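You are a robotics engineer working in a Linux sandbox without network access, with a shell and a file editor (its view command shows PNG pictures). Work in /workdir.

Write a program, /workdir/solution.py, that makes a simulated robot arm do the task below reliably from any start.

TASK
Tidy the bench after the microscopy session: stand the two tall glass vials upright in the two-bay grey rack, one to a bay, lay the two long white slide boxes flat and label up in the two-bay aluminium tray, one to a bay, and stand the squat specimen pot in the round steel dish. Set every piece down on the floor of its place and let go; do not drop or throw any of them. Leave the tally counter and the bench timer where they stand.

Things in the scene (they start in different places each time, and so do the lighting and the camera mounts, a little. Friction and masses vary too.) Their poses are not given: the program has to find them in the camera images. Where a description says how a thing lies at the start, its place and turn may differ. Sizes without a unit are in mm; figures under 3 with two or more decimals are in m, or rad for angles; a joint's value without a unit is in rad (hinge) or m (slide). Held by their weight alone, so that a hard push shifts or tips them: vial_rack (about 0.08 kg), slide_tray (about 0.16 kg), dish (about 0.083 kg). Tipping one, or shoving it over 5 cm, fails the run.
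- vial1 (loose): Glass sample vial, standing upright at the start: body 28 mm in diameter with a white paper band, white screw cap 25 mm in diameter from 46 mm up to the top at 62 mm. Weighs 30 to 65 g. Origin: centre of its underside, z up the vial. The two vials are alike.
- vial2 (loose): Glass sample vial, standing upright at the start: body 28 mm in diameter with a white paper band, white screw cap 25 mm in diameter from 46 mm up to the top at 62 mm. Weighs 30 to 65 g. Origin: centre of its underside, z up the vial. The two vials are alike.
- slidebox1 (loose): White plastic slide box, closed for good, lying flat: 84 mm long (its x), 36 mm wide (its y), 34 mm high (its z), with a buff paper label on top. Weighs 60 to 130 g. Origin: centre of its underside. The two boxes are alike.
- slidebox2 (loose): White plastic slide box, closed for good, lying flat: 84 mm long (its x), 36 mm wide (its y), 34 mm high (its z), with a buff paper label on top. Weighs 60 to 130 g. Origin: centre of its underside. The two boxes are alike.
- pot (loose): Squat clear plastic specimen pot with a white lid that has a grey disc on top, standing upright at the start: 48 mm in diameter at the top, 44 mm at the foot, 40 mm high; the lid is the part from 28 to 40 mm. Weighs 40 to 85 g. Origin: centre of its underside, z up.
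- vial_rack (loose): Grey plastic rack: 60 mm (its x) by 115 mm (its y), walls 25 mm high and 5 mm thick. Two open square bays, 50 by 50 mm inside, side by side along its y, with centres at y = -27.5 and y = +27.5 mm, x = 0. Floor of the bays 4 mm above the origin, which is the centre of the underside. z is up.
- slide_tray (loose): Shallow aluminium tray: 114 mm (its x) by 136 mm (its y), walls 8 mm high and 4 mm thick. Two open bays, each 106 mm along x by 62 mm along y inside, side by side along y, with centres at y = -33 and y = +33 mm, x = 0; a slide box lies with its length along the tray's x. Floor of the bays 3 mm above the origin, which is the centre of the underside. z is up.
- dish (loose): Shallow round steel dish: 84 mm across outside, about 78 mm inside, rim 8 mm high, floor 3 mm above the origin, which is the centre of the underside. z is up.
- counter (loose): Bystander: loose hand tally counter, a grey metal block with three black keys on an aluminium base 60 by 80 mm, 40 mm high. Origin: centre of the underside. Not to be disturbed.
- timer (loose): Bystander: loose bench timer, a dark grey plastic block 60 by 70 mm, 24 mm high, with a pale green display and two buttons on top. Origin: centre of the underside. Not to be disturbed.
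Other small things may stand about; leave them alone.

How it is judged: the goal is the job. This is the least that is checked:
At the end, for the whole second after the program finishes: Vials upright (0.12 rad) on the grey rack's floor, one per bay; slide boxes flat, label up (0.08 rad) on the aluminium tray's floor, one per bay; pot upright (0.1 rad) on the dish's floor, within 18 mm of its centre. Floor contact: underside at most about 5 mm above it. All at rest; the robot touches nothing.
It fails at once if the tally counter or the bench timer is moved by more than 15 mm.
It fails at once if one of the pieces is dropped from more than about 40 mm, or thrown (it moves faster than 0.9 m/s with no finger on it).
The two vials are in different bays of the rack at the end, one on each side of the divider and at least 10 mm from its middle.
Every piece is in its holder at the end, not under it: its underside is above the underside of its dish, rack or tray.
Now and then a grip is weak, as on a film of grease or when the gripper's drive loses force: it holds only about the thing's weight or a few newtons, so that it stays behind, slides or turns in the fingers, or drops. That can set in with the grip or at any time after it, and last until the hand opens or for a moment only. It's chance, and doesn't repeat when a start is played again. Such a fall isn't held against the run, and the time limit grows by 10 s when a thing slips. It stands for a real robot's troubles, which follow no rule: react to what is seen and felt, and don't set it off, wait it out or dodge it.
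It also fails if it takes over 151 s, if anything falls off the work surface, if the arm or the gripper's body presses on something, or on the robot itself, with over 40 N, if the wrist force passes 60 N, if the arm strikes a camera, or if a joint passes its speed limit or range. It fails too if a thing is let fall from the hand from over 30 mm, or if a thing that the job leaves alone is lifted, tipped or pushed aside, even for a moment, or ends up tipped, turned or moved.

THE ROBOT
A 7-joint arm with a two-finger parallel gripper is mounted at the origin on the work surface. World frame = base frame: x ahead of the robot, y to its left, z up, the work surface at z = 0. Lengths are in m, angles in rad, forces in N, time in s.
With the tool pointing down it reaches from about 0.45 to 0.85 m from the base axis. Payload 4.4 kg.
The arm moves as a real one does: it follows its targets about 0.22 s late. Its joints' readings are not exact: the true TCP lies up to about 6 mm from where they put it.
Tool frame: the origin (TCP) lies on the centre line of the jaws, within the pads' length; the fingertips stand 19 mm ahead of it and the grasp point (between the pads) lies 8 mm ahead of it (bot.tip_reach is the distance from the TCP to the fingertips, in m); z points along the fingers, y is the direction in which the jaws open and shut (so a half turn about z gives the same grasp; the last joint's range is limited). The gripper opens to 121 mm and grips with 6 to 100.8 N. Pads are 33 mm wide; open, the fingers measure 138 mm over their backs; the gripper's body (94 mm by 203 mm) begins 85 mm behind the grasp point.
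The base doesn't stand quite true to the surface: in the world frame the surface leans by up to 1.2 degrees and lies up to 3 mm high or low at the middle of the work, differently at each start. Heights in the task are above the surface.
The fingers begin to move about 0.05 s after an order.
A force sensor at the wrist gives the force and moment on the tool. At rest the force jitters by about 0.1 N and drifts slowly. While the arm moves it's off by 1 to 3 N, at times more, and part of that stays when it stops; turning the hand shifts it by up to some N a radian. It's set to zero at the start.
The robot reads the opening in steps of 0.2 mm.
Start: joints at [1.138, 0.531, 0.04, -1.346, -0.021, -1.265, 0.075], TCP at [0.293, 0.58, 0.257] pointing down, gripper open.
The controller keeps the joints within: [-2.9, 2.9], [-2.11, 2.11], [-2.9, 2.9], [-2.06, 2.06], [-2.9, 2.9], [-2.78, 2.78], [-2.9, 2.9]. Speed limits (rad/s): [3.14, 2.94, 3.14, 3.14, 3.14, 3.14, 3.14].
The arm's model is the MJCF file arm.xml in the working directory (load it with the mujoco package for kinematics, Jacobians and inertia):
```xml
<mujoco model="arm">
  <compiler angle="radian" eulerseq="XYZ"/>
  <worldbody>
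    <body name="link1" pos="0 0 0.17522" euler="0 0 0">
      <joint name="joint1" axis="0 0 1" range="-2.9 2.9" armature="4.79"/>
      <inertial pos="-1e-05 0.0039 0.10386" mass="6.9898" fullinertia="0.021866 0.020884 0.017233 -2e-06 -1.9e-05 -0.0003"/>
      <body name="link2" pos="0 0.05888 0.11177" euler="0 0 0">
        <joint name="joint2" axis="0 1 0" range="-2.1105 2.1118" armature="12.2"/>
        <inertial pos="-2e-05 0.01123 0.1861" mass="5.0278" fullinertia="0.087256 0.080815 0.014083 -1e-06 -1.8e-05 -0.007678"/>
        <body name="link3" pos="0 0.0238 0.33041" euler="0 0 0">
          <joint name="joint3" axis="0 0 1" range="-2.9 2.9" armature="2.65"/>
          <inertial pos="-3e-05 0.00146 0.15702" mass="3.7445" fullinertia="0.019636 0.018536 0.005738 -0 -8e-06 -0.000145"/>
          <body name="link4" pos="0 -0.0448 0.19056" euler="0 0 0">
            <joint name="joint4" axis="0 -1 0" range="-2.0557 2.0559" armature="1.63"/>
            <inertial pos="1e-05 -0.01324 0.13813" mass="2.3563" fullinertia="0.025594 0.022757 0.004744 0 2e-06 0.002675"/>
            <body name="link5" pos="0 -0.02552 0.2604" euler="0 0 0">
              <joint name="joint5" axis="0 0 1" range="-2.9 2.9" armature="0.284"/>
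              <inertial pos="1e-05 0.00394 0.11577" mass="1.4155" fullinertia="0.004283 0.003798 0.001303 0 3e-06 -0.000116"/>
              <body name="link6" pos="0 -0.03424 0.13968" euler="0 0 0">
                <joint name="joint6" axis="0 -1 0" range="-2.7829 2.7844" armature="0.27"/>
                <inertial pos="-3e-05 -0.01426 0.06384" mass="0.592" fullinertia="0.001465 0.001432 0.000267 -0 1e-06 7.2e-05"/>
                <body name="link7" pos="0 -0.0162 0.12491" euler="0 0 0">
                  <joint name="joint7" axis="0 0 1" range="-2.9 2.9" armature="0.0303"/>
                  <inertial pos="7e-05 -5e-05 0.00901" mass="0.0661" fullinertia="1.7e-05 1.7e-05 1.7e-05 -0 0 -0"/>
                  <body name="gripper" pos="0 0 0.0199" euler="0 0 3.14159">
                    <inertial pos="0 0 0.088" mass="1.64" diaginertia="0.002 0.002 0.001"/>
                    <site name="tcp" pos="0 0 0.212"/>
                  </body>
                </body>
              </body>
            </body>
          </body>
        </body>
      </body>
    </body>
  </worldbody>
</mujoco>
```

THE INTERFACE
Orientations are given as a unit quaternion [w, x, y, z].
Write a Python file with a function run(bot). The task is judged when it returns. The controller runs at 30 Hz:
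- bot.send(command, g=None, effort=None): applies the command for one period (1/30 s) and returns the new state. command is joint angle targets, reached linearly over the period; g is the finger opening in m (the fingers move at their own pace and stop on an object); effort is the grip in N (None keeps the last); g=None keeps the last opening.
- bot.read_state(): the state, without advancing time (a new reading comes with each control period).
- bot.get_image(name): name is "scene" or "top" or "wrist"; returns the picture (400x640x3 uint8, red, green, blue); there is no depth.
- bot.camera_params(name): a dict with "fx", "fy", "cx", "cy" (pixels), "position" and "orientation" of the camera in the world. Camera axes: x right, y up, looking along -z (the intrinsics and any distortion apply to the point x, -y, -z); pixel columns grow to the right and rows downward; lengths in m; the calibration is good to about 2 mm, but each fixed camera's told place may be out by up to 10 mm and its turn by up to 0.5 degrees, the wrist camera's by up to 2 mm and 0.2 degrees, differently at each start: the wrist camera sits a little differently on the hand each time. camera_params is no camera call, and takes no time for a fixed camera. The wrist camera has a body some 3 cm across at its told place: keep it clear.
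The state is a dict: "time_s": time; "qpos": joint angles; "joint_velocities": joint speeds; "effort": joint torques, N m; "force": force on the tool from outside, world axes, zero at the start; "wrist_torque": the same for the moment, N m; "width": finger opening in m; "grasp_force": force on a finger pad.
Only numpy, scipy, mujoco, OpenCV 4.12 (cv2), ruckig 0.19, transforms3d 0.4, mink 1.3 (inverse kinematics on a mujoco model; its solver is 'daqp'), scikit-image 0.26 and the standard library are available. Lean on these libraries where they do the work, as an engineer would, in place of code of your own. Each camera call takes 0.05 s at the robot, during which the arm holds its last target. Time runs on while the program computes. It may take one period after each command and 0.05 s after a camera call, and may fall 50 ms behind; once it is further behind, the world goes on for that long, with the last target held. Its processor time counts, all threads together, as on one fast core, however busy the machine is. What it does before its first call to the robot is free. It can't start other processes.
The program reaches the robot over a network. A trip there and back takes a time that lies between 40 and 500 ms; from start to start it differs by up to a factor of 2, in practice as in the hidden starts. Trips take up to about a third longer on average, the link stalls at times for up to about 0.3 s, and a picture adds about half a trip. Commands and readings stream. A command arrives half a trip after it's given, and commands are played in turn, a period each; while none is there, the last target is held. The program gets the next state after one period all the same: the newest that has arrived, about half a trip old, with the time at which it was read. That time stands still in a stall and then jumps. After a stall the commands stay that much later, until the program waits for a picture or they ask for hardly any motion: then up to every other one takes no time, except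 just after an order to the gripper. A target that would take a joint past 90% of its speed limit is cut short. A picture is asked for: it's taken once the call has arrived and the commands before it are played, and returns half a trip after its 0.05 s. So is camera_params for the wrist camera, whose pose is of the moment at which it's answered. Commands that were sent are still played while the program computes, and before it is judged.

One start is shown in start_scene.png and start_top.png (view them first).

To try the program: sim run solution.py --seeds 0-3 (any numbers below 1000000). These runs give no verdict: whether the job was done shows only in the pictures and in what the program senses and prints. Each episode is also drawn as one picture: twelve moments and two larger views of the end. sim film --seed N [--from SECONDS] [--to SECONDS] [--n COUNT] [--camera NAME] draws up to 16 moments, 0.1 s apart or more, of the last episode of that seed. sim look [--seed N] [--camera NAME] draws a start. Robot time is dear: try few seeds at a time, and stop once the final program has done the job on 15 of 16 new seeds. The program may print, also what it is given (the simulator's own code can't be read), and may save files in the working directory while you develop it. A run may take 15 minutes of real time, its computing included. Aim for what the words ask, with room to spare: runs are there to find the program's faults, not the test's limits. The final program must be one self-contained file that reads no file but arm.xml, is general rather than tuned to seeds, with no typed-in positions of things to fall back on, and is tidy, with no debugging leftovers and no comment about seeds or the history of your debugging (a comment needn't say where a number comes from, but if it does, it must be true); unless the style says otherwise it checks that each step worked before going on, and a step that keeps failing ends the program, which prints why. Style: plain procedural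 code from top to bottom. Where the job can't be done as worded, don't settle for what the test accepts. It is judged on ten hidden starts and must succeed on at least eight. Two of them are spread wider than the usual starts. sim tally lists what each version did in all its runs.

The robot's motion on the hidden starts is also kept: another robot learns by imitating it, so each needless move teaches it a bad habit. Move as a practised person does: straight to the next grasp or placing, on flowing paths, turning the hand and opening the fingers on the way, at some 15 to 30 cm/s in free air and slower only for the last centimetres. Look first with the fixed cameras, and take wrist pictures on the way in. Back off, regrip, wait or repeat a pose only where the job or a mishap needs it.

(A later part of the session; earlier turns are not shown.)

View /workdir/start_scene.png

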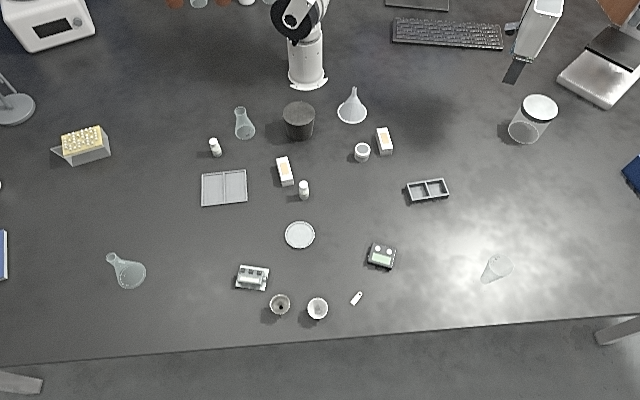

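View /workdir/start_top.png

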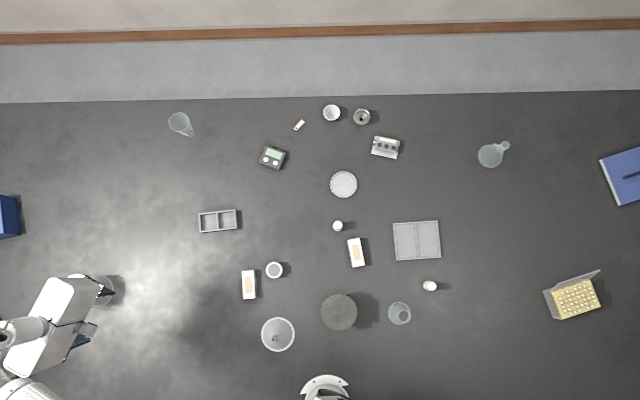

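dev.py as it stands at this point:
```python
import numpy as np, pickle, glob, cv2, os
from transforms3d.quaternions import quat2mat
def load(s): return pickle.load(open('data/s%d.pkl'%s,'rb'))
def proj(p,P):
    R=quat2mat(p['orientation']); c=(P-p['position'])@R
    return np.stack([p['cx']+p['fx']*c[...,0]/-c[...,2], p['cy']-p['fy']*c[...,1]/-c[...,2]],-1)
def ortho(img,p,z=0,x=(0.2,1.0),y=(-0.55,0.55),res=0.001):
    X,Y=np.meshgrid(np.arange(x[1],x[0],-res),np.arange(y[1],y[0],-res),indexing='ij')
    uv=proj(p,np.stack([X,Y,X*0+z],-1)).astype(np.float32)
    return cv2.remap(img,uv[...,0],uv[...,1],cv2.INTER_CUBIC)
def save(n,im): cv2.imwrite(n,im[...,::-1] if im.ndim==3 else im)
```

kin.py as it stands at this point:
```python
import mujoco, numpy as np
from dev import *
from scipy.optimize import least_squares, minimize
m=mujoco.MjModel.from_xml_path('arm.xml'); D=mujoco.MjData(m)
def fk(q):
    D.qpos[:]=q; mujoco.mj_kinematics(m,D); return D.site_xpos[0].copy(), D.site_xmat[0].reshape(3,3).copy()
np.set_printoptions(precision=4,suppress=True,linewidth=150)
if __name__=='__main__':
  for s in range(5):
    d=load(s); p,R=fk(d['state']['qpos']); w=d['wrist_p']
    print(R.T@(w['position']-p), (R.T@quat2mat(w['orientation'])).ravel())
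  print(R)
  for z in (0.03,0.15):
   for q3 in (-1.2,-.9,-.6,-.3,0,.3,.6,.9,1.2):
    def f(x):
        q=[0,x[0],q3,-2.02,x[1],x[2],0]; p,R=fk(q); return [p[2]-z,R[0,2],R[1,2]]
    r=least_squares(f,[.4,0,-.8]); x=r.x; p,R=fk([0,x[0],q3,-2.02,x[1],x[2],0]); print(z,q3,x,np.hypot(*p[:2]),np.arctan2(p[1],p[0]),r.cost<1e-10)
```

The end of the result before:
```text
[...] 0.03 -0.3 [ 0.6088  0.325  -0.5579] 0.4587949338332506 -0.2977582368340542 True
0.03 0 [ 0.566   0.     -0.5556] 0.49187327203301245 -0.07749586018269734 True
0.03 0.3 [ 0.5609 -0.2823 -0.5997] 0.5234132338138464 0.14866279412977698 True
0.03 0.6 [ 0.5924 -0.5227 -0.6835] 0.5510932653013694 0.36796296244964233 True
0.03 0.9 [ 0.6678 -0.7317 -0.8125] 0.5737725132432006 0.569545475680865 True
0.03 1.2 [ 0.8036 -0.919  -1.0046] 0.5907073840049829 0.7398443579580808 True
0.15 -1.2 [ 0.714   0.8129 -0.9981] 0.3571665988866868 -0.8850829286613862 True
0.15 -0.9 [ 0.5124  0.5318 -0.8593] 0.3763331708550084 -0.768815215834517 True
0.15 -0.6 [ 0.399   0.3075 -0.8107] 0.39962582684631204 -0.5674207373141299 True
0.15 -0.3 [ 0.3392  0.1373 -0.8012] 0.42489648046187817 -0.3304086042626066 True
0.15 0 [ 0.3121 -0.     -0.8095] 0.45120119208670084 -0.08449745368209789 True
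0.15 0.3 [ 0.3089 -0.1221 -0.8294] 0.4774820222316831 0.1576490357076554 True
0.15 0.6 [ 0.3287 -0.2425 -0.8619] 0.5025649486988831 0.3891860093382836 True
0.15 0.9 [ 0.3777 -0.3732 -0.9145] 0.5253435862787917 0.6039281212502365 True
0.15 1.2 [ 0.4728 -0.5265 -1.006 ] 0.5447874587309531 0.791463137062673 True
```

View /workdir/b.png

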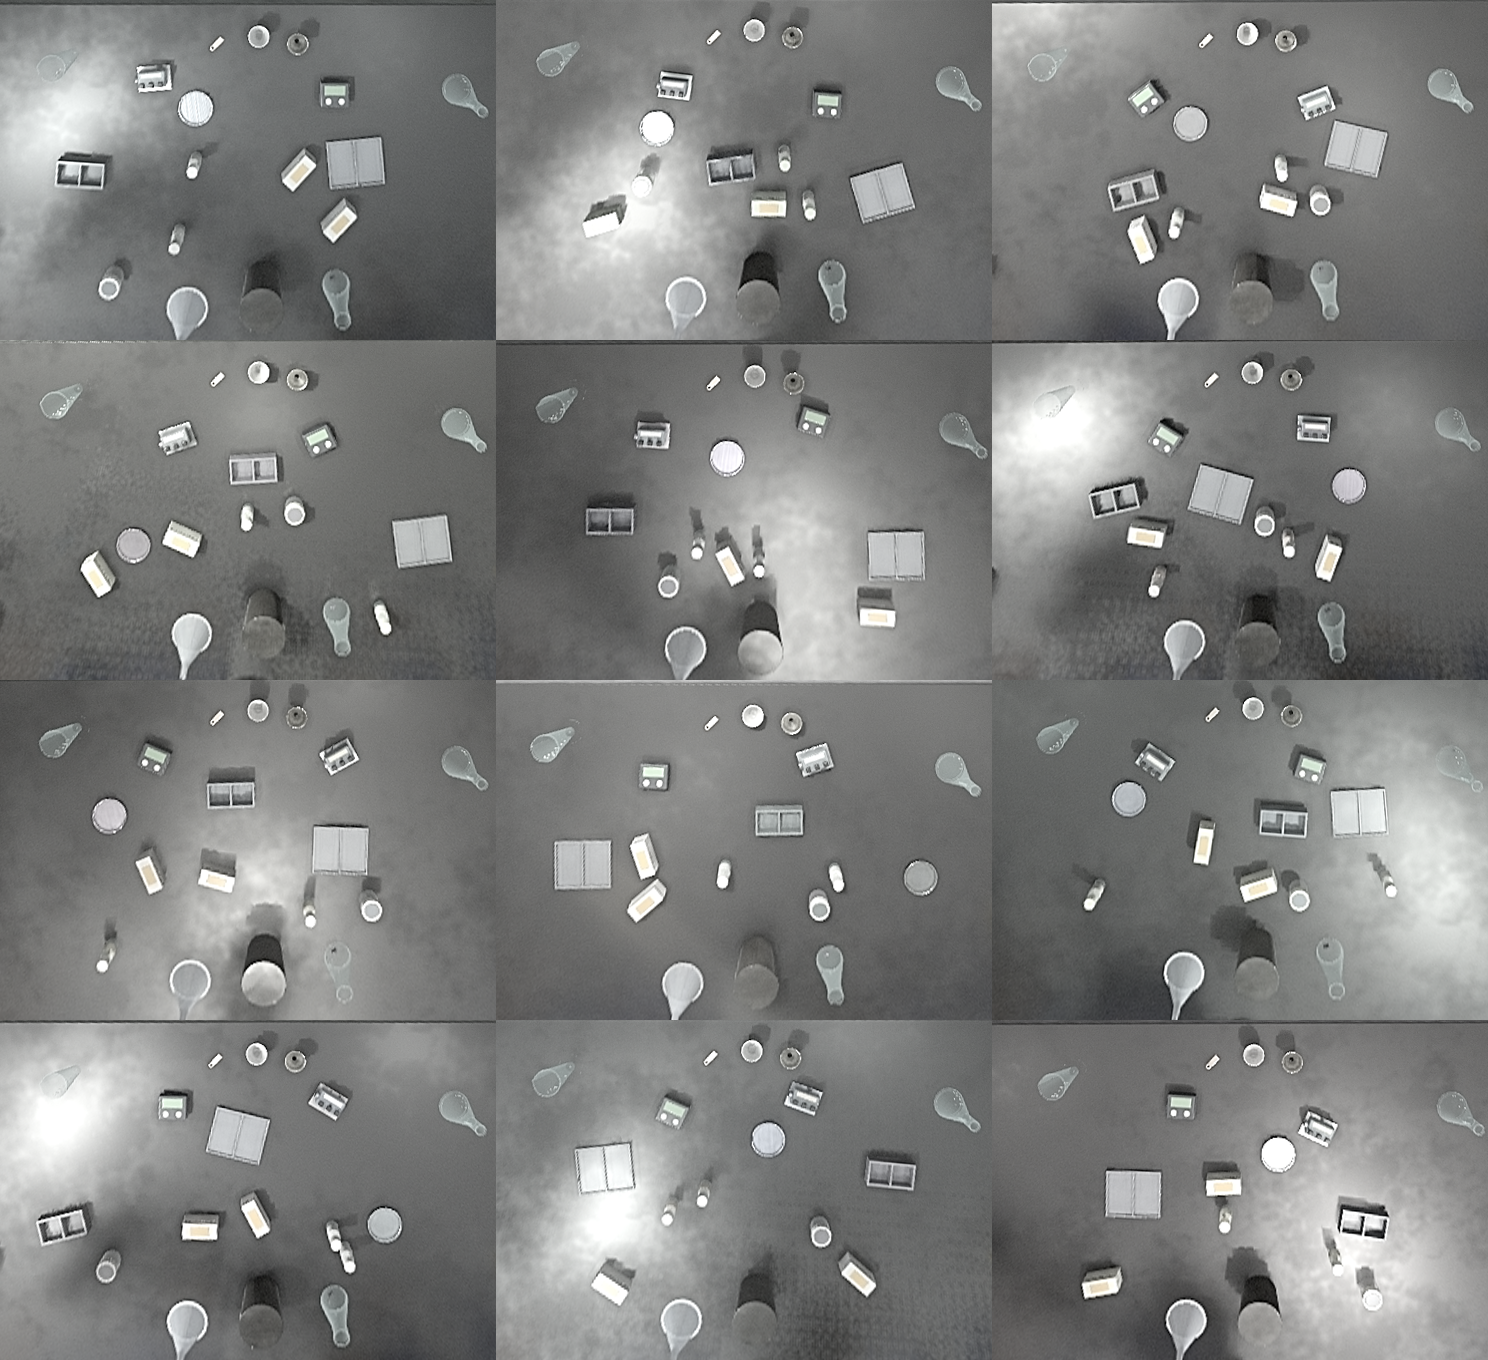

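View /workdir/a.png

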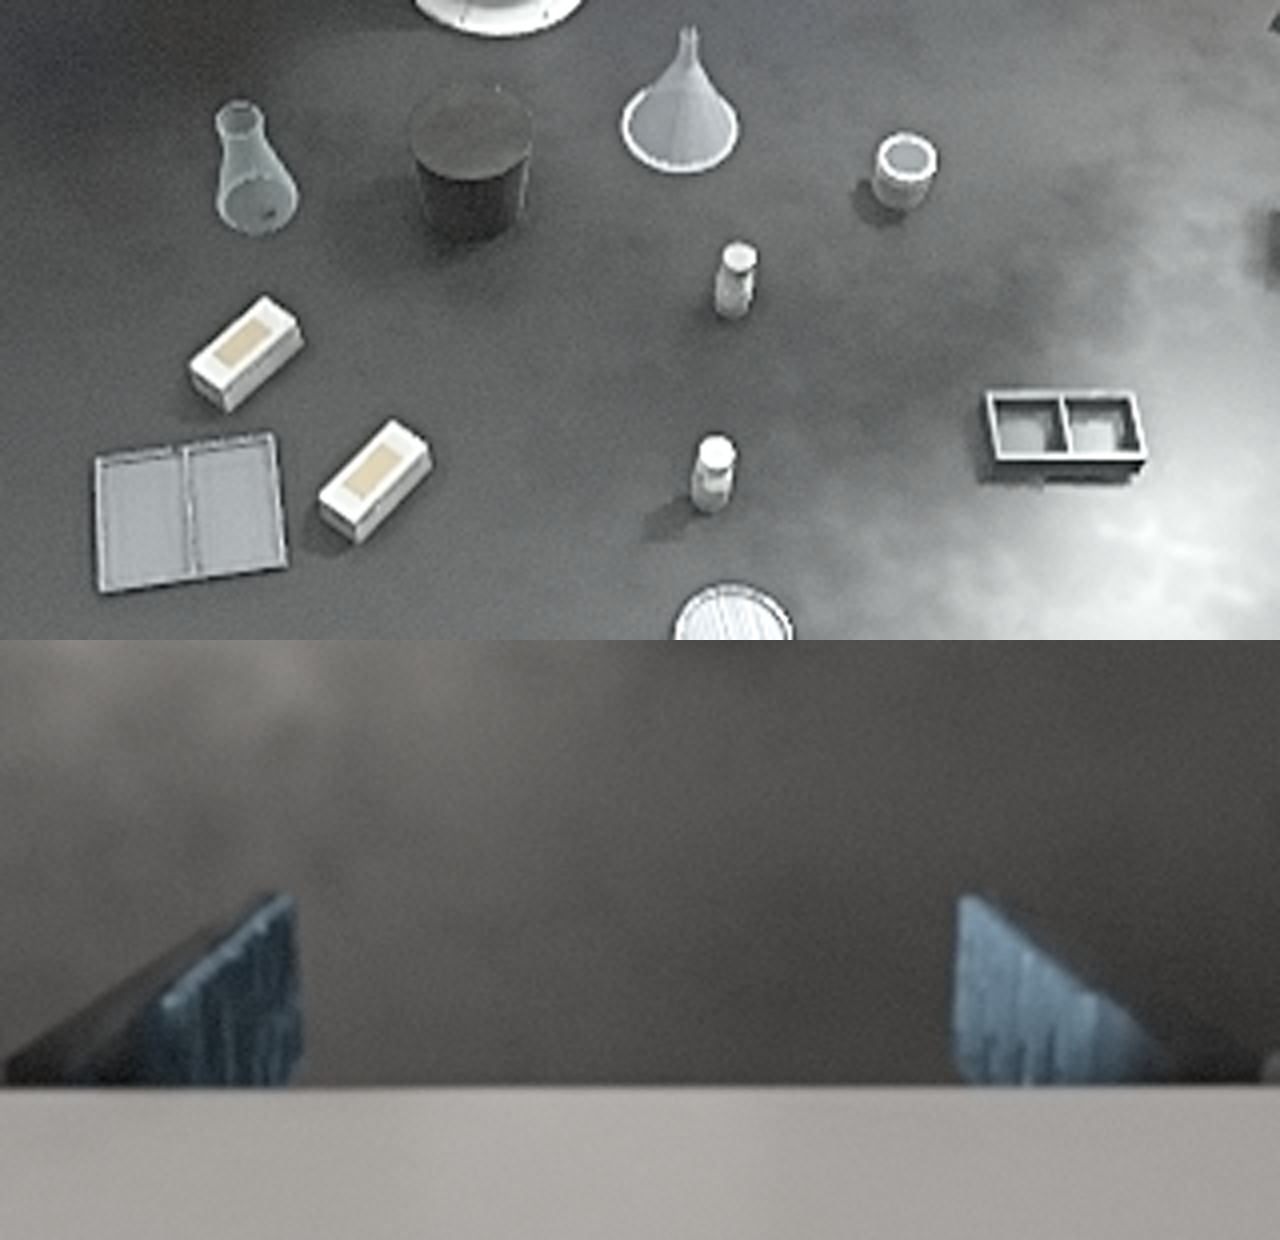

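```bash
cd /workdir; cat > vis.py <<'E'
import cv2, numpy as np
from transforms3d.quaternions import quat2mat
cv2.setNumThreads(1)

def rot2(a):
    return np.array([[np.cos(a), -np.sin(a)], [np.sin(a), np.cos(a)]])

def circle(d, sign=1, at=(0, 0)):
    a = np.linspace(0, 2*np.pi, int(np.pi*d/2), endpoint=False)
    n = np.c_[np.cos(a), np.sin(a)]
    return np.c_[(n*d/2+at)/1000, -sign*n]

def rect(lx, ly, sign=1, at=(0, 0)):
    rows = []
    for nx, ny, out, length in ((1,0,lx,ly),(-1,0,lx,ly),(0,1,ly,lx),(0,-1,ly,lx)):
        for s in np.linspace(-length/2+2, length/2-2, int(length/2)):
            rows.append([(nx*out/2+ny*s+at[0])/1000, (ny*out/2+nx*s+at[1])/1000, -sign*nx, -sign*ny])
    return np.array(rows)

SH = {
 'tray': (0.008, 30, np.vstack([rect(114,136)])),
 'box': (0.034, 20, np.vstack([rect(84,36), rect(46,22,-1)])),
 'rack': (0.025, 30, np.vstack([rect(60,115), rect(50,50,-1,(0,27.5)), rect(50,50,-1,(0,-27.5))])),
 'dish': (0.008, 1, circle(84)),
 'pot': (0.040, 1, np.vstack([circle(48), circle(34,-1)])),
 'vial': (0.062, 1, circle(25)),
}
def camera(p):
    return dict(p, R=quat2mat(p['orientation']))
def project(cam, P):
    c = (P-cam['position'])@cam['R']
    return np.stack([cam['cx']-cam['fx']*c[...,0]/c[...,2], cam['cy']+cam['fy']*c[...,1]/c[...,2]],-1)
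def rectify(img, cam, z, origin, size, res):
    K = np.array([[cam['fx'],0,-cam['cx']],[0,-cam['fy'],-cam['cy']],[0,0,-1]])
    H = K@cam['R'].T@np.c_[[0,res,0],[res,0,0],np.r_[origin,z]-cam['position']]
    return cv2.warpPerspective(img, H, (size[1],size[0]), flags=cv2.INTER_LINEAR|cv2.WARP_INVERSE_MAP, borderMode=cv2.BORDER_REPLICATE)
def match(img, cam, kind, origin, size, res, soft=12):
    z, n, pts = SH[kind]
    flat = rectify(img[...,2].astype(np.float32), cam, z, origin, size, res)
    gx = cv2.Sobel(flat,-1,0,1,scale=1/8); gy = cv2.Sobel(flat,-1,1,0,scale=1/8)
    mag = np.sqrt(gx*gx+gy*gy+soft**2)
    gx/=mag; gy/=mag
    h = int(np.linalg.norm(pts[:,:2],axis=1).max()/res)+2
    out=[]
    for yaw in np.arange(n)*np.pi/n:
        ij = np.rint(pts[:,:2]@rot2(yaw).T/res).astype(int)+h
        k = np.zeros((2*h+1,2*h+1,2),np.float32)
        np.add.at(k,(ij[:,0],ij[:,1]),pts[:,2:]@rot2(yaw).T/len(pts))
        out.append(cv2.filter2D(gx,-1,k[...,0])+cv2.filter2D(gy,-1,k[...,1]))
    out=np.array(out)
    return out.max(0), out.argmax(0)*np.pi/n
E
cat > t1.py <<'E'
from vis import *; from dev import load, save
import time
O=np.array([0.1,-0.7]); res=0.003; size=(260,467)
for s in range(24):
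    d=load(s); t=time.time(); line='%2d '%s
    for kind in SH:
        a,ya=match(d['top'],camera(d['top_p']),kind,O,size,res)
        b,yb=match(d['scene'],camera(d['scene_p']),kind,O,size,res)
        k=cv2.getStructuringElement(cv2.MORPH_ELLIPSE,(17,17))
        bd=cv2.dilate(b,k); c=(a+bd)/2
        line+=' | '+kind
        for i in range(3 if kind in('box','vial') else 2):
            ij=np.unravel_index(c.argmax(),c.shape); line+=' %2d/%2d'%(a[ij]*100,bd[ij]*100)
            cv2.circle(c,ij[::-1],12 if kind in('vial','pot') else 18,0,-1)
    print(line,'%.2f'%(time.time()-t))
E
python t1.py
```

```text
 0  | tray 93/89 37/27 | box 89/89 87/89 56/56 | rack 68/47 47/42 | dish 93/94 55/46 | pot 93/30 13/90 | vial 92/95 90/95 78/63 2.60
 1  | tray 89/88 31/44 | box 89/84 76/56 55/62 | rack 70/73 44/43 | dish 94/83 53/45 | pot 89/41 66/38 | vial 92/96 87/96 69/62 2.35
 2  | tray 91/92 41/36 | box 90/82 88/77 45/56 | rack 74/71 46/48 | dish 92/95 52/42 | pot 95/87 45/46 | vial 97/93 92/87 75/64 2.37
 3  | tray 93/94 40/43 | box 89/83 87/77 46/50 | rack 73/75 40/44 | dish 93/94 49/44 | pot 95/85 42/49 | vial 96/86 87/81 66/73 2.46
 4  | tray 95/74 43/36 | box 79/88 67/78 40/66 | rack 73/84 43/48 | dish 94/89 52/39 | pot 94/95 48/48 | vial 92/96 83/97 68/65 2.47
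 5  | tray 93/84 40/34 | box 88/91 86/87 47/60 | rack 77/84 45/49 | dish 93/95 51/37 | pot 96/95 60/44 | vial 96/96 92/95 69/64 2.49
 6  | tray 92/74 43/36 | box 87/89 90/84 37/66 | rack 72/81 41/47 | dish 92/89 54/44 | pot 91/90 49/40 | vial 91/96 92/94 66/64 2.44
 7  | tray 94/90 42/40 | box 86/82 82/81 51/49 | rack 79/76 42/47 | dish 93/90 48/44 | pot 94/86 13/65 | vial 96/86 90/88 77/74 2.37
 8  | tray 86/56 41/43 | box 89/88 87/88 34/57 | rack 66/78 47/50 | dish 94/95 36/35 | pot 95/90 12/86 | vial 94/92 87/94 69/60 2.26
 9  | tray 91/85 40/35 | box 88/88 85/90 53/51 | rack 66/73 41/47 | dish 94/92 53/41 | pot 88/93 12/93 | vial 89/93 91/91 69/68 2.49
10  | tray 92/47 41/41 | box 85/87 80/66 51/53 | rack 73/82 41/48 | dish 93/90 50/42 | pot 92/95 45/40 | vial 95/96 93/93 68/65 2.46
11  | tray 95/94 45/43 | box 83/87 78/88 44/49 | rack 68/61 42/39 | dish 96/94 54/35 | pot 88/64 46/50 | vial 90/96 91/78 70/65 2.56
12  | tray 92/94 36/43 | box 91/89 89/90 37/62 | rack 74/74 42/43 | dish 95/96 53/37 | pot 92/90 14/90 | vial 95/90 91/87 67/67 2.45
13  | tray 39/90 38/42 | box 91/87 87/87 59/49 | rack 71/83 47/46 | dish 95/97 47/43 | pot 94/90 50/43 | vial 96/95 94/93 70/69 2.36
14  | tray 88/86 46/41 | box 93/85 86/79 48/51 | rack 70/79 48/40 | dish 96/95 40/34 | pot 95/85 39/37 | vial 92/87 96/79 66/69 2.25
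15  | tray 73/87 34/46 | box 85/76 82/78 48/52 | rack 66/80 42/47 | dish 95/95 37/38 | pot 94/85 40/36 | vial 95/91 88/78 68/65 2.29
16  | tray 88/94 35/38 | box 91/85 89/85 60/63 | rack 71/72 45/47 | dish 94/95 42/27 | pot 94/93 16/93 | vial 93/94 90/90 69/65 2.31
17  | tray 90/78 38/45 | box 83/87 81/87 58/63 | rack 72/81 44/48 | dish 91/95 49/43 | pot 92/93 61/50 | vial 96/96 89/93 72/60 2.58
18  | tray 92/92 43/43 | box 86/86 88/76 57/50 | rack 75/78 41/46 | dish 95/93 52/38 | pot 90/88 38/47 | vial 95/96 93/96 69/67 2.49
19  | tray 80/87 36/37 | box 88/87 88/84 41/58 | rack 66/85 40/49 | dish 93/91 35/40 | pot 95/91 15/91 | vial 96/93 91/92 75/68 2.45
20  | tray 90/89 30/40 | box 85/87 84/77 49/64 | rack 73/65 42/40 | dish 96/95 49/33 | pot 94/94 11/94 | vial 90/95 90/87 66/66 2.41
21  | tray 91/85 39/43 | box 85/83 86/80 51/47 | rack 71/85 39/50 | dish 93/90 51/48 | pot 93/84 12/84 | vial 94/92 96/88 72/63 2.26
22  | tray 93/85 36/43 | box 86/85 86/85 46/46 | rack 69/75 40/43 | dish 96/96 51/45 | pot 95/88 39/52 | vial 94/90 83/83 78/70 2.40
23  | tray 84/85 35/37 | box 91/85 86/84 55/50 | rack 67/82 45/49 | dish 96/95 31/43 | pot 93/89 11/89 | vial 97/83 96/81 78/64 2.42
```

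```bash
cd /workdir; cat vis.py > hover.py; cat >> hover.py <<'E'
import mujoco, mink, ruckig, pickle
from scipy.spatial.transform import Rotation
DT=1/30
MODEL=mujoco.MjModel.from_xml_path('arm.xml')
cfg=mink.Configuration(MODEL)
task=mink.FrameTask('tcp','site',1.0,0.3); post=mink.PostureTask(MODEL,cost=[0,0,.1,0,0,0,0]); lim=[mink.ConfigurationLimit(MODEL)]
def hand(yaw):
    c,s=np.cos(yaw),np.sin(yaw); return np.array([[c,s,0],[s,-c,0],[0,0,-1.]])
def ik(p):
    task.set_target(mink.SE3.from_rotation_and_translation(mink.SO3.from_matrix(hand(p[3])),p[:3]))
    post.set_target(np.array([0,0,p[4],0,0,0,0]))
    for _ in range(2): cfg.integrate_inplace(mink.solve_ik(cfg,[task,post],1,'daqp',1e-6,limits=lim),1)
    return cfg.q.copy()
def prof(L,v):
    i=ruckig.InputParameter(1); i.target_position=[L]; i.max_velocity=[v]; i.max_acceleration=[.8]; i.max_jerk=[5]
    t=ruckig.Trajectory(1); ruckig.Ruckig(1).calculate(i,t)
    return np.array([t.at_time(min(k*DT,t.duration))[0][0] for k in range(1,int(t.duration/DT)+2)])/L
def run(bot):
    import time
    s=bot.read_state(); cfg.update(s['qpos']); T=cfg.get_transform_frame_to_world('tcp','site'); R=T.rotation().as_matrix()
    pose=np.r_[T.translation(),np.arctan2(R[1,0],R[0,0]),s['qpos'][2]]
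    d={'log':[],'pics':[]}
    for n in ['top','scene']: d[n]=bot.get_image(n); d[n+'_p']=bot.camera_params(n)
    O=np.array([0.1,-0.7]); res=0.003; size=(260,467); th=[]
    for kind in SH:
        a,ya=match(d['top'],camera(d['top_p']),kind,O,size,res)
        for i in range(2 if kind in('box','vial') else 1):
            ij=np.unravel_index(a.argmax(),a.shape); th.append((kind,O+res*np.array(ij),ya[ij])); cv2.circle(a,ij[::-1],12,0,-1)
    th.sort(key=lambda t:-np.arctan2(t[1][1],t[1][0])); d['things']=th
    def send(p,g):
        t=time.process_time(); q=ik(p); t=time.process_time()-t; s=bot.send(q,g); d['log'].append((q,g,s,t)); return s
    def pic(k,tag):
        a=bot.read_state(); im=bot.get_image('wrist'); b=bot.read_state(); d['pics'].append((k,tag,im,a,b,len(d['log'])))
    for k,(kind,xy,yaw) in enumerate(th):
        yaw=(yaw+np.pi/2)%np.pi-np.pi/2
        goal=np.r_[xy,0.125,yaw,-0.7]; D=goal-pose
        S=prof(max(np.linalg.norm(D[:3]),abs(D[3])*.2),0.28); g=0.06+0.01*(k%2)
        for j,u in enumerate(S):
            p=pose+D*u
            if k==0: p[2]=pose[2]+D[2]*u**3
            send(p,g)
            if j==len(S)-10 and k%2: pic(k,'fast')
        pose=goal
        pic(k,'end')
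        for j in range(12): send(pose,g)
        pic(k,'still')
    d['wp']=bot.camera_params('wrist'); d['ws']=bot.read_state()
    pickle.dump(d,open('data/h_%d.pkl'%(d['top_p']['position'][0]*1e6),'wb'))
E
sim run hover.py --seeds 0-2; ls data/h*
```

```text
seed 0: ran (19.82 s, 1.11 s of it while the program computed)
  peaks (forces smoothed over 0.04 s; joint_speed as a share of its limit): {'wrist_N': 2.0, 'joint_speed': 0.52}
seed 1: ran (19.92 s, 1.18 s of it while the program computed)
  peaks (forces smoothed over 0.04 s; joint_speed as a share of its limit): {'wrist_N': 1.95, 'joint_speed': 0.53}
seed 2: ran (19.47 s, 1.1 s of it while the program computed)
  peaks (forces smoothed over 0.04 s; joint_speed as a share of its limit): {'wrist_N': 2.06, 'joint_speed': 0.45}
seed 0 drawn, picture: /workdir/pics/film_27_0.png
seed 1 drawn, picture: /workdir/pics/film_27_1.png
seed 2 drawn, picture: /workdir/pics/film_27_2.png
3 run
data/h_365461.pkl
data/h_378379.pkl
data/h_378515.pkl
```

```bash
cd /workdir; cat > t2.py <<'E'
from kin import *
import matplotlib
E
python t2.py 2>&1 | tail -1
python - <<'E'
from kin import *
for n,f in enumerate(sorted(glob.glob('data/h_*'))):
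    d=pickle.load(open(f,'rb'))
    ims=[p[2] for p in d['pics'] if p[1]=='still']+[p[2] for p in d['pics'] if p[1]=='fast']
    ims=[i[20:290,100:540] for i in ims]
    save('abc'[n]+'.png',np.vstack([np.hstack(ims[i:i+3]) for i in range(0,12,3)]))
    print([(p[1],round(p[4]['time_s']-p[3]['time_s'],3)) for p in d['pics']])
L=d['log']
print(np.mean([l[3] for l in L]))
for l in L[:110]: print('%.3f'%l[2]['time_s'],fk(l[0])[0],fk(l[2]['qpos'])[0],l[2]['force'].round(1),l[2]['width'])
E
```

View /workdir/a.png

View /workdir/c.png

View /workdir/pics/film_27_0.png

```text
ModuleNotFoundError: No module named 'matplotlib'
[('end', 0.117), ('still', 0.125), ('fast', 0.275), ('end', 0.108), ('still', 0.142), ('end', 0.125), ('still', 0.142), ('fast', 0.133), ('end', 0.117), ('still', 0.242), ('end', 0.125), ('still', 0.125), ('fast', 0.125), ('end', 0.125), ('still', 0.125), ('end', 0.125), ('still', 0.117), ('fast', 0.317), ('end', 0.192), ('still', 0.108)]
[('end', 0.133), ('still', 0.167), ('fast', 0.167), ('end', 0.158), ('still', 0.15), ('end', 0.15), ('still', 0.158), ('fast', 0.142), ('end', 0.217), ('still', 0.158), ('end', 0.158), ('still', 0.15), ('fast', 0.15), ('end', 0.15), ('still', 0.15), ('end', 0.167), ('still', 0.142), ('fast', 0.225), ('end', 0.142), ('still', 0.158)]
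[('end', 0.125), ('still', 0.142), ('fast', 0.125), ('end', 0.125), ('still', 0.125), ('end', 0.117), ('still', 0.117), ('fast', 0.125), ('end', 0.133), ('still', 0.117), ('end', 0.133), ('still', 0.117), ('fast', 0.133), ('end', 0.133), ('still', 0.125), ('end', 0.125), ('still', 0.142), ('fast', 0.1), ('end', 0.133), ('still', 0.108)]
0.00016840207762556833
1.383 [0.2924 0.5805 0.257 ] [0.2924 0.5805 0.257 ] [-0.   0.1 -0. ] 0.121146
1.417 [0.2924 0.5804 0.257 ] [0.2924 0.5805 0.257 ] [ 0.  0. -0.] 0.121146
1.450 [0.2926 0.5801 0.257 ] [0.2924 0.5805 0.257 ] [ 0.  0. -0.] 0.120963
1.467 [0.2929 0.5796 0.257 ] [0.2924 0.5805 0.257 ] [0.1 0.1 0.1] 0.119865
1.467 [0.2933 0.5787 0.257 ] [0.2924 0.5805 0.257 ] [0.1 0.1 0.1] 0.119865
1.550 [0.2939 0.5774 0.257 ] [0.2924 0.5805 0.257 ] [ 0.1 -0.   0.1] 0.109617
1.575 [0.2948 0.5757 0.257 ] [0.2924 0.5805 0.257 ] [ 0.1  0.1 -0.1] 0.105774
1.617 [0.2959 0.5736 0.257 ] [0.2924 0.5805 0.257 ] [-0.2  0.3  0.1] 0.099186
1.642 [0.2971 0.571  0.257 ] [0.2925 0.5805 0.257 ] [-0.3  0.5  0. ] 0.09516
1.675 [0.2986 0.5681 0.257 ] [0.2928 0.5804 0.257 ] [-0.3  0.6 -0. ] 0.08967
1.717 [0.3003 0.5647 0.257 ] [0.2931 0.5798 0.2569] [-0.3  0.5 -0. ] 0.082899
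1.742 [0.3022 0.5609 0.2569] [0.2934 0.5792 0.2568] [-0.5  0.7 -0.2] 0.078873
1.775 [0.3042 0.5569 0.2569] [0.2939 0.5781 0.2567] [-0.6  0.8 -0.2] 0.0732
1.808 [0.3063 0.5527 0.2568] [0.2946 0.5766 0.2566] [-0.6  1.2  0.2] 0.06771
1.850 [0.3085 0.5483 0.2566] [0.2957 0.5744 0.2566] [-0.1  0.9  0.9] 0.063318
1.883 [0.3106 0.5439 0.2564] [0.2968 0.5722 0.2566] [-0.6  1.1  0.7] 0.061671000000000004
1.908 [0.3128 0.5396 0.2562] [0.2977 0.5703 0.2566] [0.1 0.9 0.5] 0.060939
1.942 [0.315  0.5352 0.2559] [0.2991 0.5675 0.2566] [ 0.6  1.5 -0.1] 0.06039
1.975 [0.3172 0.5308 0.2555] [0.3007 0.5644 0.2566] [-0.3  1.   0.2] 0.060207000000000004
2.008 [0.3194 0.5264 0.2551] [0.3024 0.561  0.2565] [-0.2  0.5 -0.3] 0.060207000000000004
2.050 [0.3216 0.522  0.2546] [0.3048 0.5563 0.2564] [-0.3  0.6  0.2] 0.060024
2.083 [0.3238 0.5177 0.254 ] [0.3068 0.5524 0.2563] [ 0.3  1.  -0. ] 0.060024
2.117 [0.326  0.5133 0.2533] [0.3089 0.5483 0.2562] [-0.5  0.5 -0.2] 0.060024
2.142 [0.3281 0.5089 0.2526] [0.3105 0.5452 0.2561] [-0.3  1.4 -0.2] 0.060024
2.175 [0.3303 0.5045 0.2517] [0.3127 0.541  0.2559] [ 0.6  1.1 -0.2] 0.060024
2.217 [0.3325 0.5002 0.2507] [0.3153 0.5357 0.2555] [ 0.4  0.2 -0.4] 0.060024
2.250 [0.3347 0.4958 0.2496] [0.3175 0.5314 0.2552] [ 0.6  0.6 -0.3] 0.060024
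2.283 [0.3369 0.4914 0.2484] [0.3197 0.5271 0.2548] [0.2 0.4 0.8] 0.060024
2.308 [0.3391 0.487  0.2471] [0.3213 0.5239 0.2544] [0.2 0.2 0.6] 0.060024
2.342 [0.3413 0.4826 0.2456] [0.3235 0.5195 0.2538] [-0.4  0.7  0.4] 0.060024
2.383 [0.3434 0.4783 0.244 ] [0.3262 0.5141 0.253 ] [-0.3  0.5  0.5] 0.060024
2.408 [0.3456 0.4739 0.2423] [0.3278 0.5108 0.2524] [-0.4 -0.2  0.6] 0.060024
2.442 [0.3478 0.4695 0.2404] [0.33   0.5065 0.2515] [-0.9 -0.2  0.2] 0.060024
2.475 [0.35   0.4651 0.2384] [0.3322 0.5021 0.2506] [-0.4  0.1 -0.2] 0.060024
2.517 [0.3522 0.4607 0.2362] [0.3349 0.4967 0.2494] [-0.8  0.4  1. ] 0.060024
2.550 [0.3544 0.4564 0.2338] [0.3371 0.4923 0.2484] [-0.6  0.4 -0.2] 0.060024
2.567 [0.3566 0.452  0.2312] [0.3381 0.4902 0.2478] [-0.5  0.4 -0.3] 0.060024
2.617 [0.3587 0.4476 0.2285] [0.3415 0.4836 0.2459] [-0.1  0.4  1.3] 0.060024
2.650 [0.3609 0.4432 0.2256] [0.3436 0.4793 0.2444] [-0.4  0.4  0.9] 0.060024
2.675 [0.3631 0.4389 0.2225] [0.3453 0.476  0.2432] [-0.3  0.1  1.1] 0.060024
2.708 [0.3653 0.4345 0.2192] [0.3475 0.4717 0.2413] [-0.6 -0.6  0.7] 0.060024
2.750 [0.3675 0.4301 0.2157] [0.3502 0.4662 0.2388] [-0.7 -0.1  1.2] 0.060024
2.783 [0.3697 0.4257 0.212 ] [0.3523 0.4619 0.2366] [-0.9  0.6  1.5] 0.060024
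2.808 [0.3719 0.4213 0.208 ] [0.354  0.4586 0.2348] [-1.   0.1  1. ] 0.060024
2.850 [0.3741 0.417  0.2039] [0.3567 0.4532 0.2316] [-0.5  0.1  0.5] 0.060024
2.875 [0.3762 0.4126 0.1995] [0.3583 0.4499 0.2295] [-1.   0.9  0.2] 0.060024
2.917 [0.3784 0.4082 0.1949] [0.361  0.4445 0.2259] [-1.4 -0.1  0.2] 0.060024
2.950 [0.3806 0.4038 0.19  ] [0.3632 0.4401 0.2228] [-1.9 -0.   0.6] 0.060024
2.983 [0.3828 0.3994 0.1849] [0.3654 0.4358 0.2195] [-1.5  0.3  0.1] 0.060024
3.017 [0.385  0.3951 0.1796] [0.3675 0.4314 0.216 ] [-0.8  0.3  0.1] 0.060024
3.042 [0.3872 0.3907 0.1739] [0.3692 0.4282 0.2132] [-1.1 -0.1  0. ] 0.060024
3.075 [0.3893 0.3864 0.1681] [0.3713 0.4238 0.2093] [-1.3  0.1 -0. ] 0.060024
3.108 [0.3914 0.3821 0.1622] [0.3735 0.4195 0.2052] [-0.7 -0.2  0.1] 0.060024
3.142 [0.3934 0.3781 0.1563] [0.3756 0.4152 0.2009] [-1.1  0.6  0.7] 0.060024
3.175 [0.3953 0.3744 0.1507] [0.3778 0.4109 0.1963] [-0.9  0.1  0.5] 0.060024
3.208 [0.397  0.3711 0.1455] [0.3799 0.4066 0.1915] [-0.2  0.3 -0.8] 0.060024
3.250 [0.3984 0.3682 0.1407] [0.3826 0.4012 0.1851] [-0.6  1.2 -0.4] 0.060024
3.275 [0.3997 0.3657 0.1366] [0.3842 0.3979 0.1812] [-0.5  0.9 -0.2] 0.060024
3.308 [0.4007 0.3636 0.1331] [0.3863 0.3937 0.1758] [-1.3  1.2 -0. ] 0.060024
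3.350 [0.4015 0.3619 0.1302] [0.3888 0.3885 0.1689] [-1.7 -0.3 -0.3] 0.060024
3.375 [0.4022 0.3607 0.128 ] [0.3902 0.3855 0.1647] [-1.   0.  -0.4] 0.060024
3.408 [0.4026 0.3599 0.1265] [0.3919 0.3818 0.1593] [-0.3  0.2  0.1] 0.060024
3.450 [0.4028 0.3593 0.1256] [0.3939 0.3774 0.1528] [-1.   0.6  0.2] 0.060024
3.475 [0.403  0.3591 0.1252] [0.395  0.375  0.1492] [-0.6  0.6 -0.5] 0.060024
3.508 [0.403 0.359 0.125] [0.3964 0.372  0.1447] [-1.6  0.5 -0.5] 0.060024
3.550 [0.403 0.359 0.125] [0.3979 0.3687 0.1397] [-0.9  0.6 -1.2] 0.060024
3.717 [0.403 0.359 0.125] [0.4015 0.3615 0.1285] [-0.9  0.6 -0.7] 0.060024
3.742 [0.403 0.359 0.125] [0.4018 0.3612 0.1278] [-0.7  0.8 -0.5] 0.060024
3.783 [0.403 0.359 0.125] [0.4021 0.3607 0.1271] [-1.   1.2 -0.4] 0.060024
3.808 [0.403 0.359 0.125] [0.4023 0.3606 0.1268] [-1.2  1.  -0.5] 0.060024
3.842 [0.403 0.359 0.125] [0.4024 0.3604 0.1266] [-1.2  1.1 -0.3] 0.060024
3.883 [0.403 0.359 0.125] [0.4026 0.3603 0.1263] [-1.1  1.  -0.2] 0.060024
3.908 [0.403 0.359 0.125] [0.4026 0.3602 0.1262] [-1.4  1.1  0.1] 0.060024
3.950 [0.403 0.359 0.125] [0.4027 0.3601 0.1261] [-1.2  1.  -0.1] 0.060024
3.983 [0.403 0.359 0.125] [0.4028 0.36   0.126 ] [-1.2  1.2  0.1] 0.060024
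4.008 [0.403 0.359 0.125] [0.4028 0.3599 0.1259] [-1.3  1.2 -0.1] 0.060024
4.050 [0.403 0.359 0.125] [0.4029 0.3597 0.1258] [-1.3  1.2 -0. ] 0.060024
4.075 [0.403 0.359 0.125] [0.4029 0.3597 0.1257] [-1.2  1.2 -0.2] 0.060024
4.250 [0.403 0.359 0.125] [0.403  0.3593 0.1253] [-1.2  1.  -0.1] 0.060024
4.275 [0.4031 0.3589 0.125 ] [0.403  0.3592 0.1252] [-1.2  1.1 -0.1] 0.060024
4.317 [0.4033 0.3587 0.125 ] [0.403  0.3592 0.1252] [-1.2  1.1 -0.1] 0.060207000000000004
4.350 [0.4038 0.3582 0.125 ] [0.403  0.3591 0.1251] [-1.4  1.2  0. ] 0.062769
4.375 [0.4045 0.3575 0.125 ] [0.403  0.3591 0.1251] [-1.2  1.2 -0. ] 0.065514
4.417 [0.4055 0.3564 0.125 ] [0.403  0.3591 0.1251] [-1.2  1.1 -0. ] 0.068076
4.450 [0.4069 0.355  0.125 ] [0.403  0.359  0.1251] [-1.5  1.1 -0. ] 0.068991
4.475 [0.4086 0.3532 0.125 ] [0.4031 0.359  0.125 ] [-1.4  1.1 -0. ] 0.069357
4.508 [0.4107 0.351  0.125 ] [0.4033 0.3588 0.125 ] [-1.4  1.2 -0. ] 0.06972300000000001
4.542 [0.4131 0.3486 0.125 ] [0.4036 0.3584 0.125 ] [-1.4  1.3  0. ] 0.069906
4.575 [0.4159 0.3457 0.125 ] [0.404  0.3579 0.125 ] [-1.1  1.3  0.3] 0.069906
4.617 [0.4189 0.3426 0.125 ] [0.4049 0.3569 0.1249] [-1.5  1.3  0.3] 0.069906
4.650 [0.4222 0.3392 0.125 ] [0.4059 0.3558 0.1249] [-1.2  0.9  0.3] 0.069906
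4.675 [0.4257 0.3356 0.125 ] [0.4067 0.3548 0.1248] [-1.4  0.9 -0.2] 0.069906
4.717 [0.4292 0.332  0.125 ] [0.4086 0.3526 0.1247] [-1.5  1.1 -0.1] 0.069906
4.750 [0.4328 0.3283 0.125 ] [0.4105 0.3506 0.1246] [-1.4  1.4  0.4] 0.070089
4.775 [0.4363 0.3246 0.125 ] [0.4121 0.3489 0.1246] [-1.5  1.1  0.3] 0.070089
4.808 [0.4399 0.3209 0.125 ] [0.4146 0.3465 0.1246] [-1.6  1.3  0.3] 0.070089
4.842 [0.4435 0.3173 0.125 ] [0.4174 0.3438 0.1246] [-1.1  1.4  0.2] 0.070089
4.883 [0.447  0.3136 0.125 ] [0.4211 0.3401 0.1246] [-1.2  0.6  0.1] 0.070089
4.908 [0.4506 0.3099 0.125 ] [0.4233 0.3378 0.1246] [-1.5  0.7 -0.3] 0.070089
4.950 [0.4542 0.3062 0.125 ] [0.4272 0.3338 0.1246] [-1.8  0.2 -0.3] 0.070089
4.975 [0.4577 0.3026 0.125 ] [0.4296 0.3313 0.1246] [-1.6  0.4  0.5] 0.070089
5.008 [0.4613 0.2989 0.125 ] [0.4329 0.3279 0.1246] [-1.6  0.7  0.4] 0.070089
5.050 [0.4649 0.2952 0.125 ] [0.4371 0.3236 0.1246] [-2.1  0.6 -0.1] 0.070089
5.075 [0.4684 0.2915 0.125 ] [0.4396 0.321  0.1246] [-1.7  0.9 -0. ] 0.070089
5.108 [0.472  0.2879 0.125 ] [0.4431 0.3174 0.1246] [-1.1  0.8  0.2] 0.070089
5.142 [0.4755 0.2842 0.125 ] [0.4466 0.3138 0.1246] [-0.8  0.3  0.5] 0.070089
5.175 [0.479  0.2806 0.125 ] [0.4501 0.3102 0.1246] [-1.3 -0.   0.1] 0.070089
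5.208 [0.4823 0.2772 0.125 ] [0.4536 0.3066 0.1246] [-0.9  0.7 -0.2] 0.070089
5.242 [0.4854 0.274  0.125 ] [0.4572 0.3029 0.1246] [-0.9  1.2 -0.7] 0.070089
5.283 [0.4883 0.2711 0.125 ] [0.4616 0.2983 0.1246] [-1.4 -0.1 -0.5] 0.070089
```

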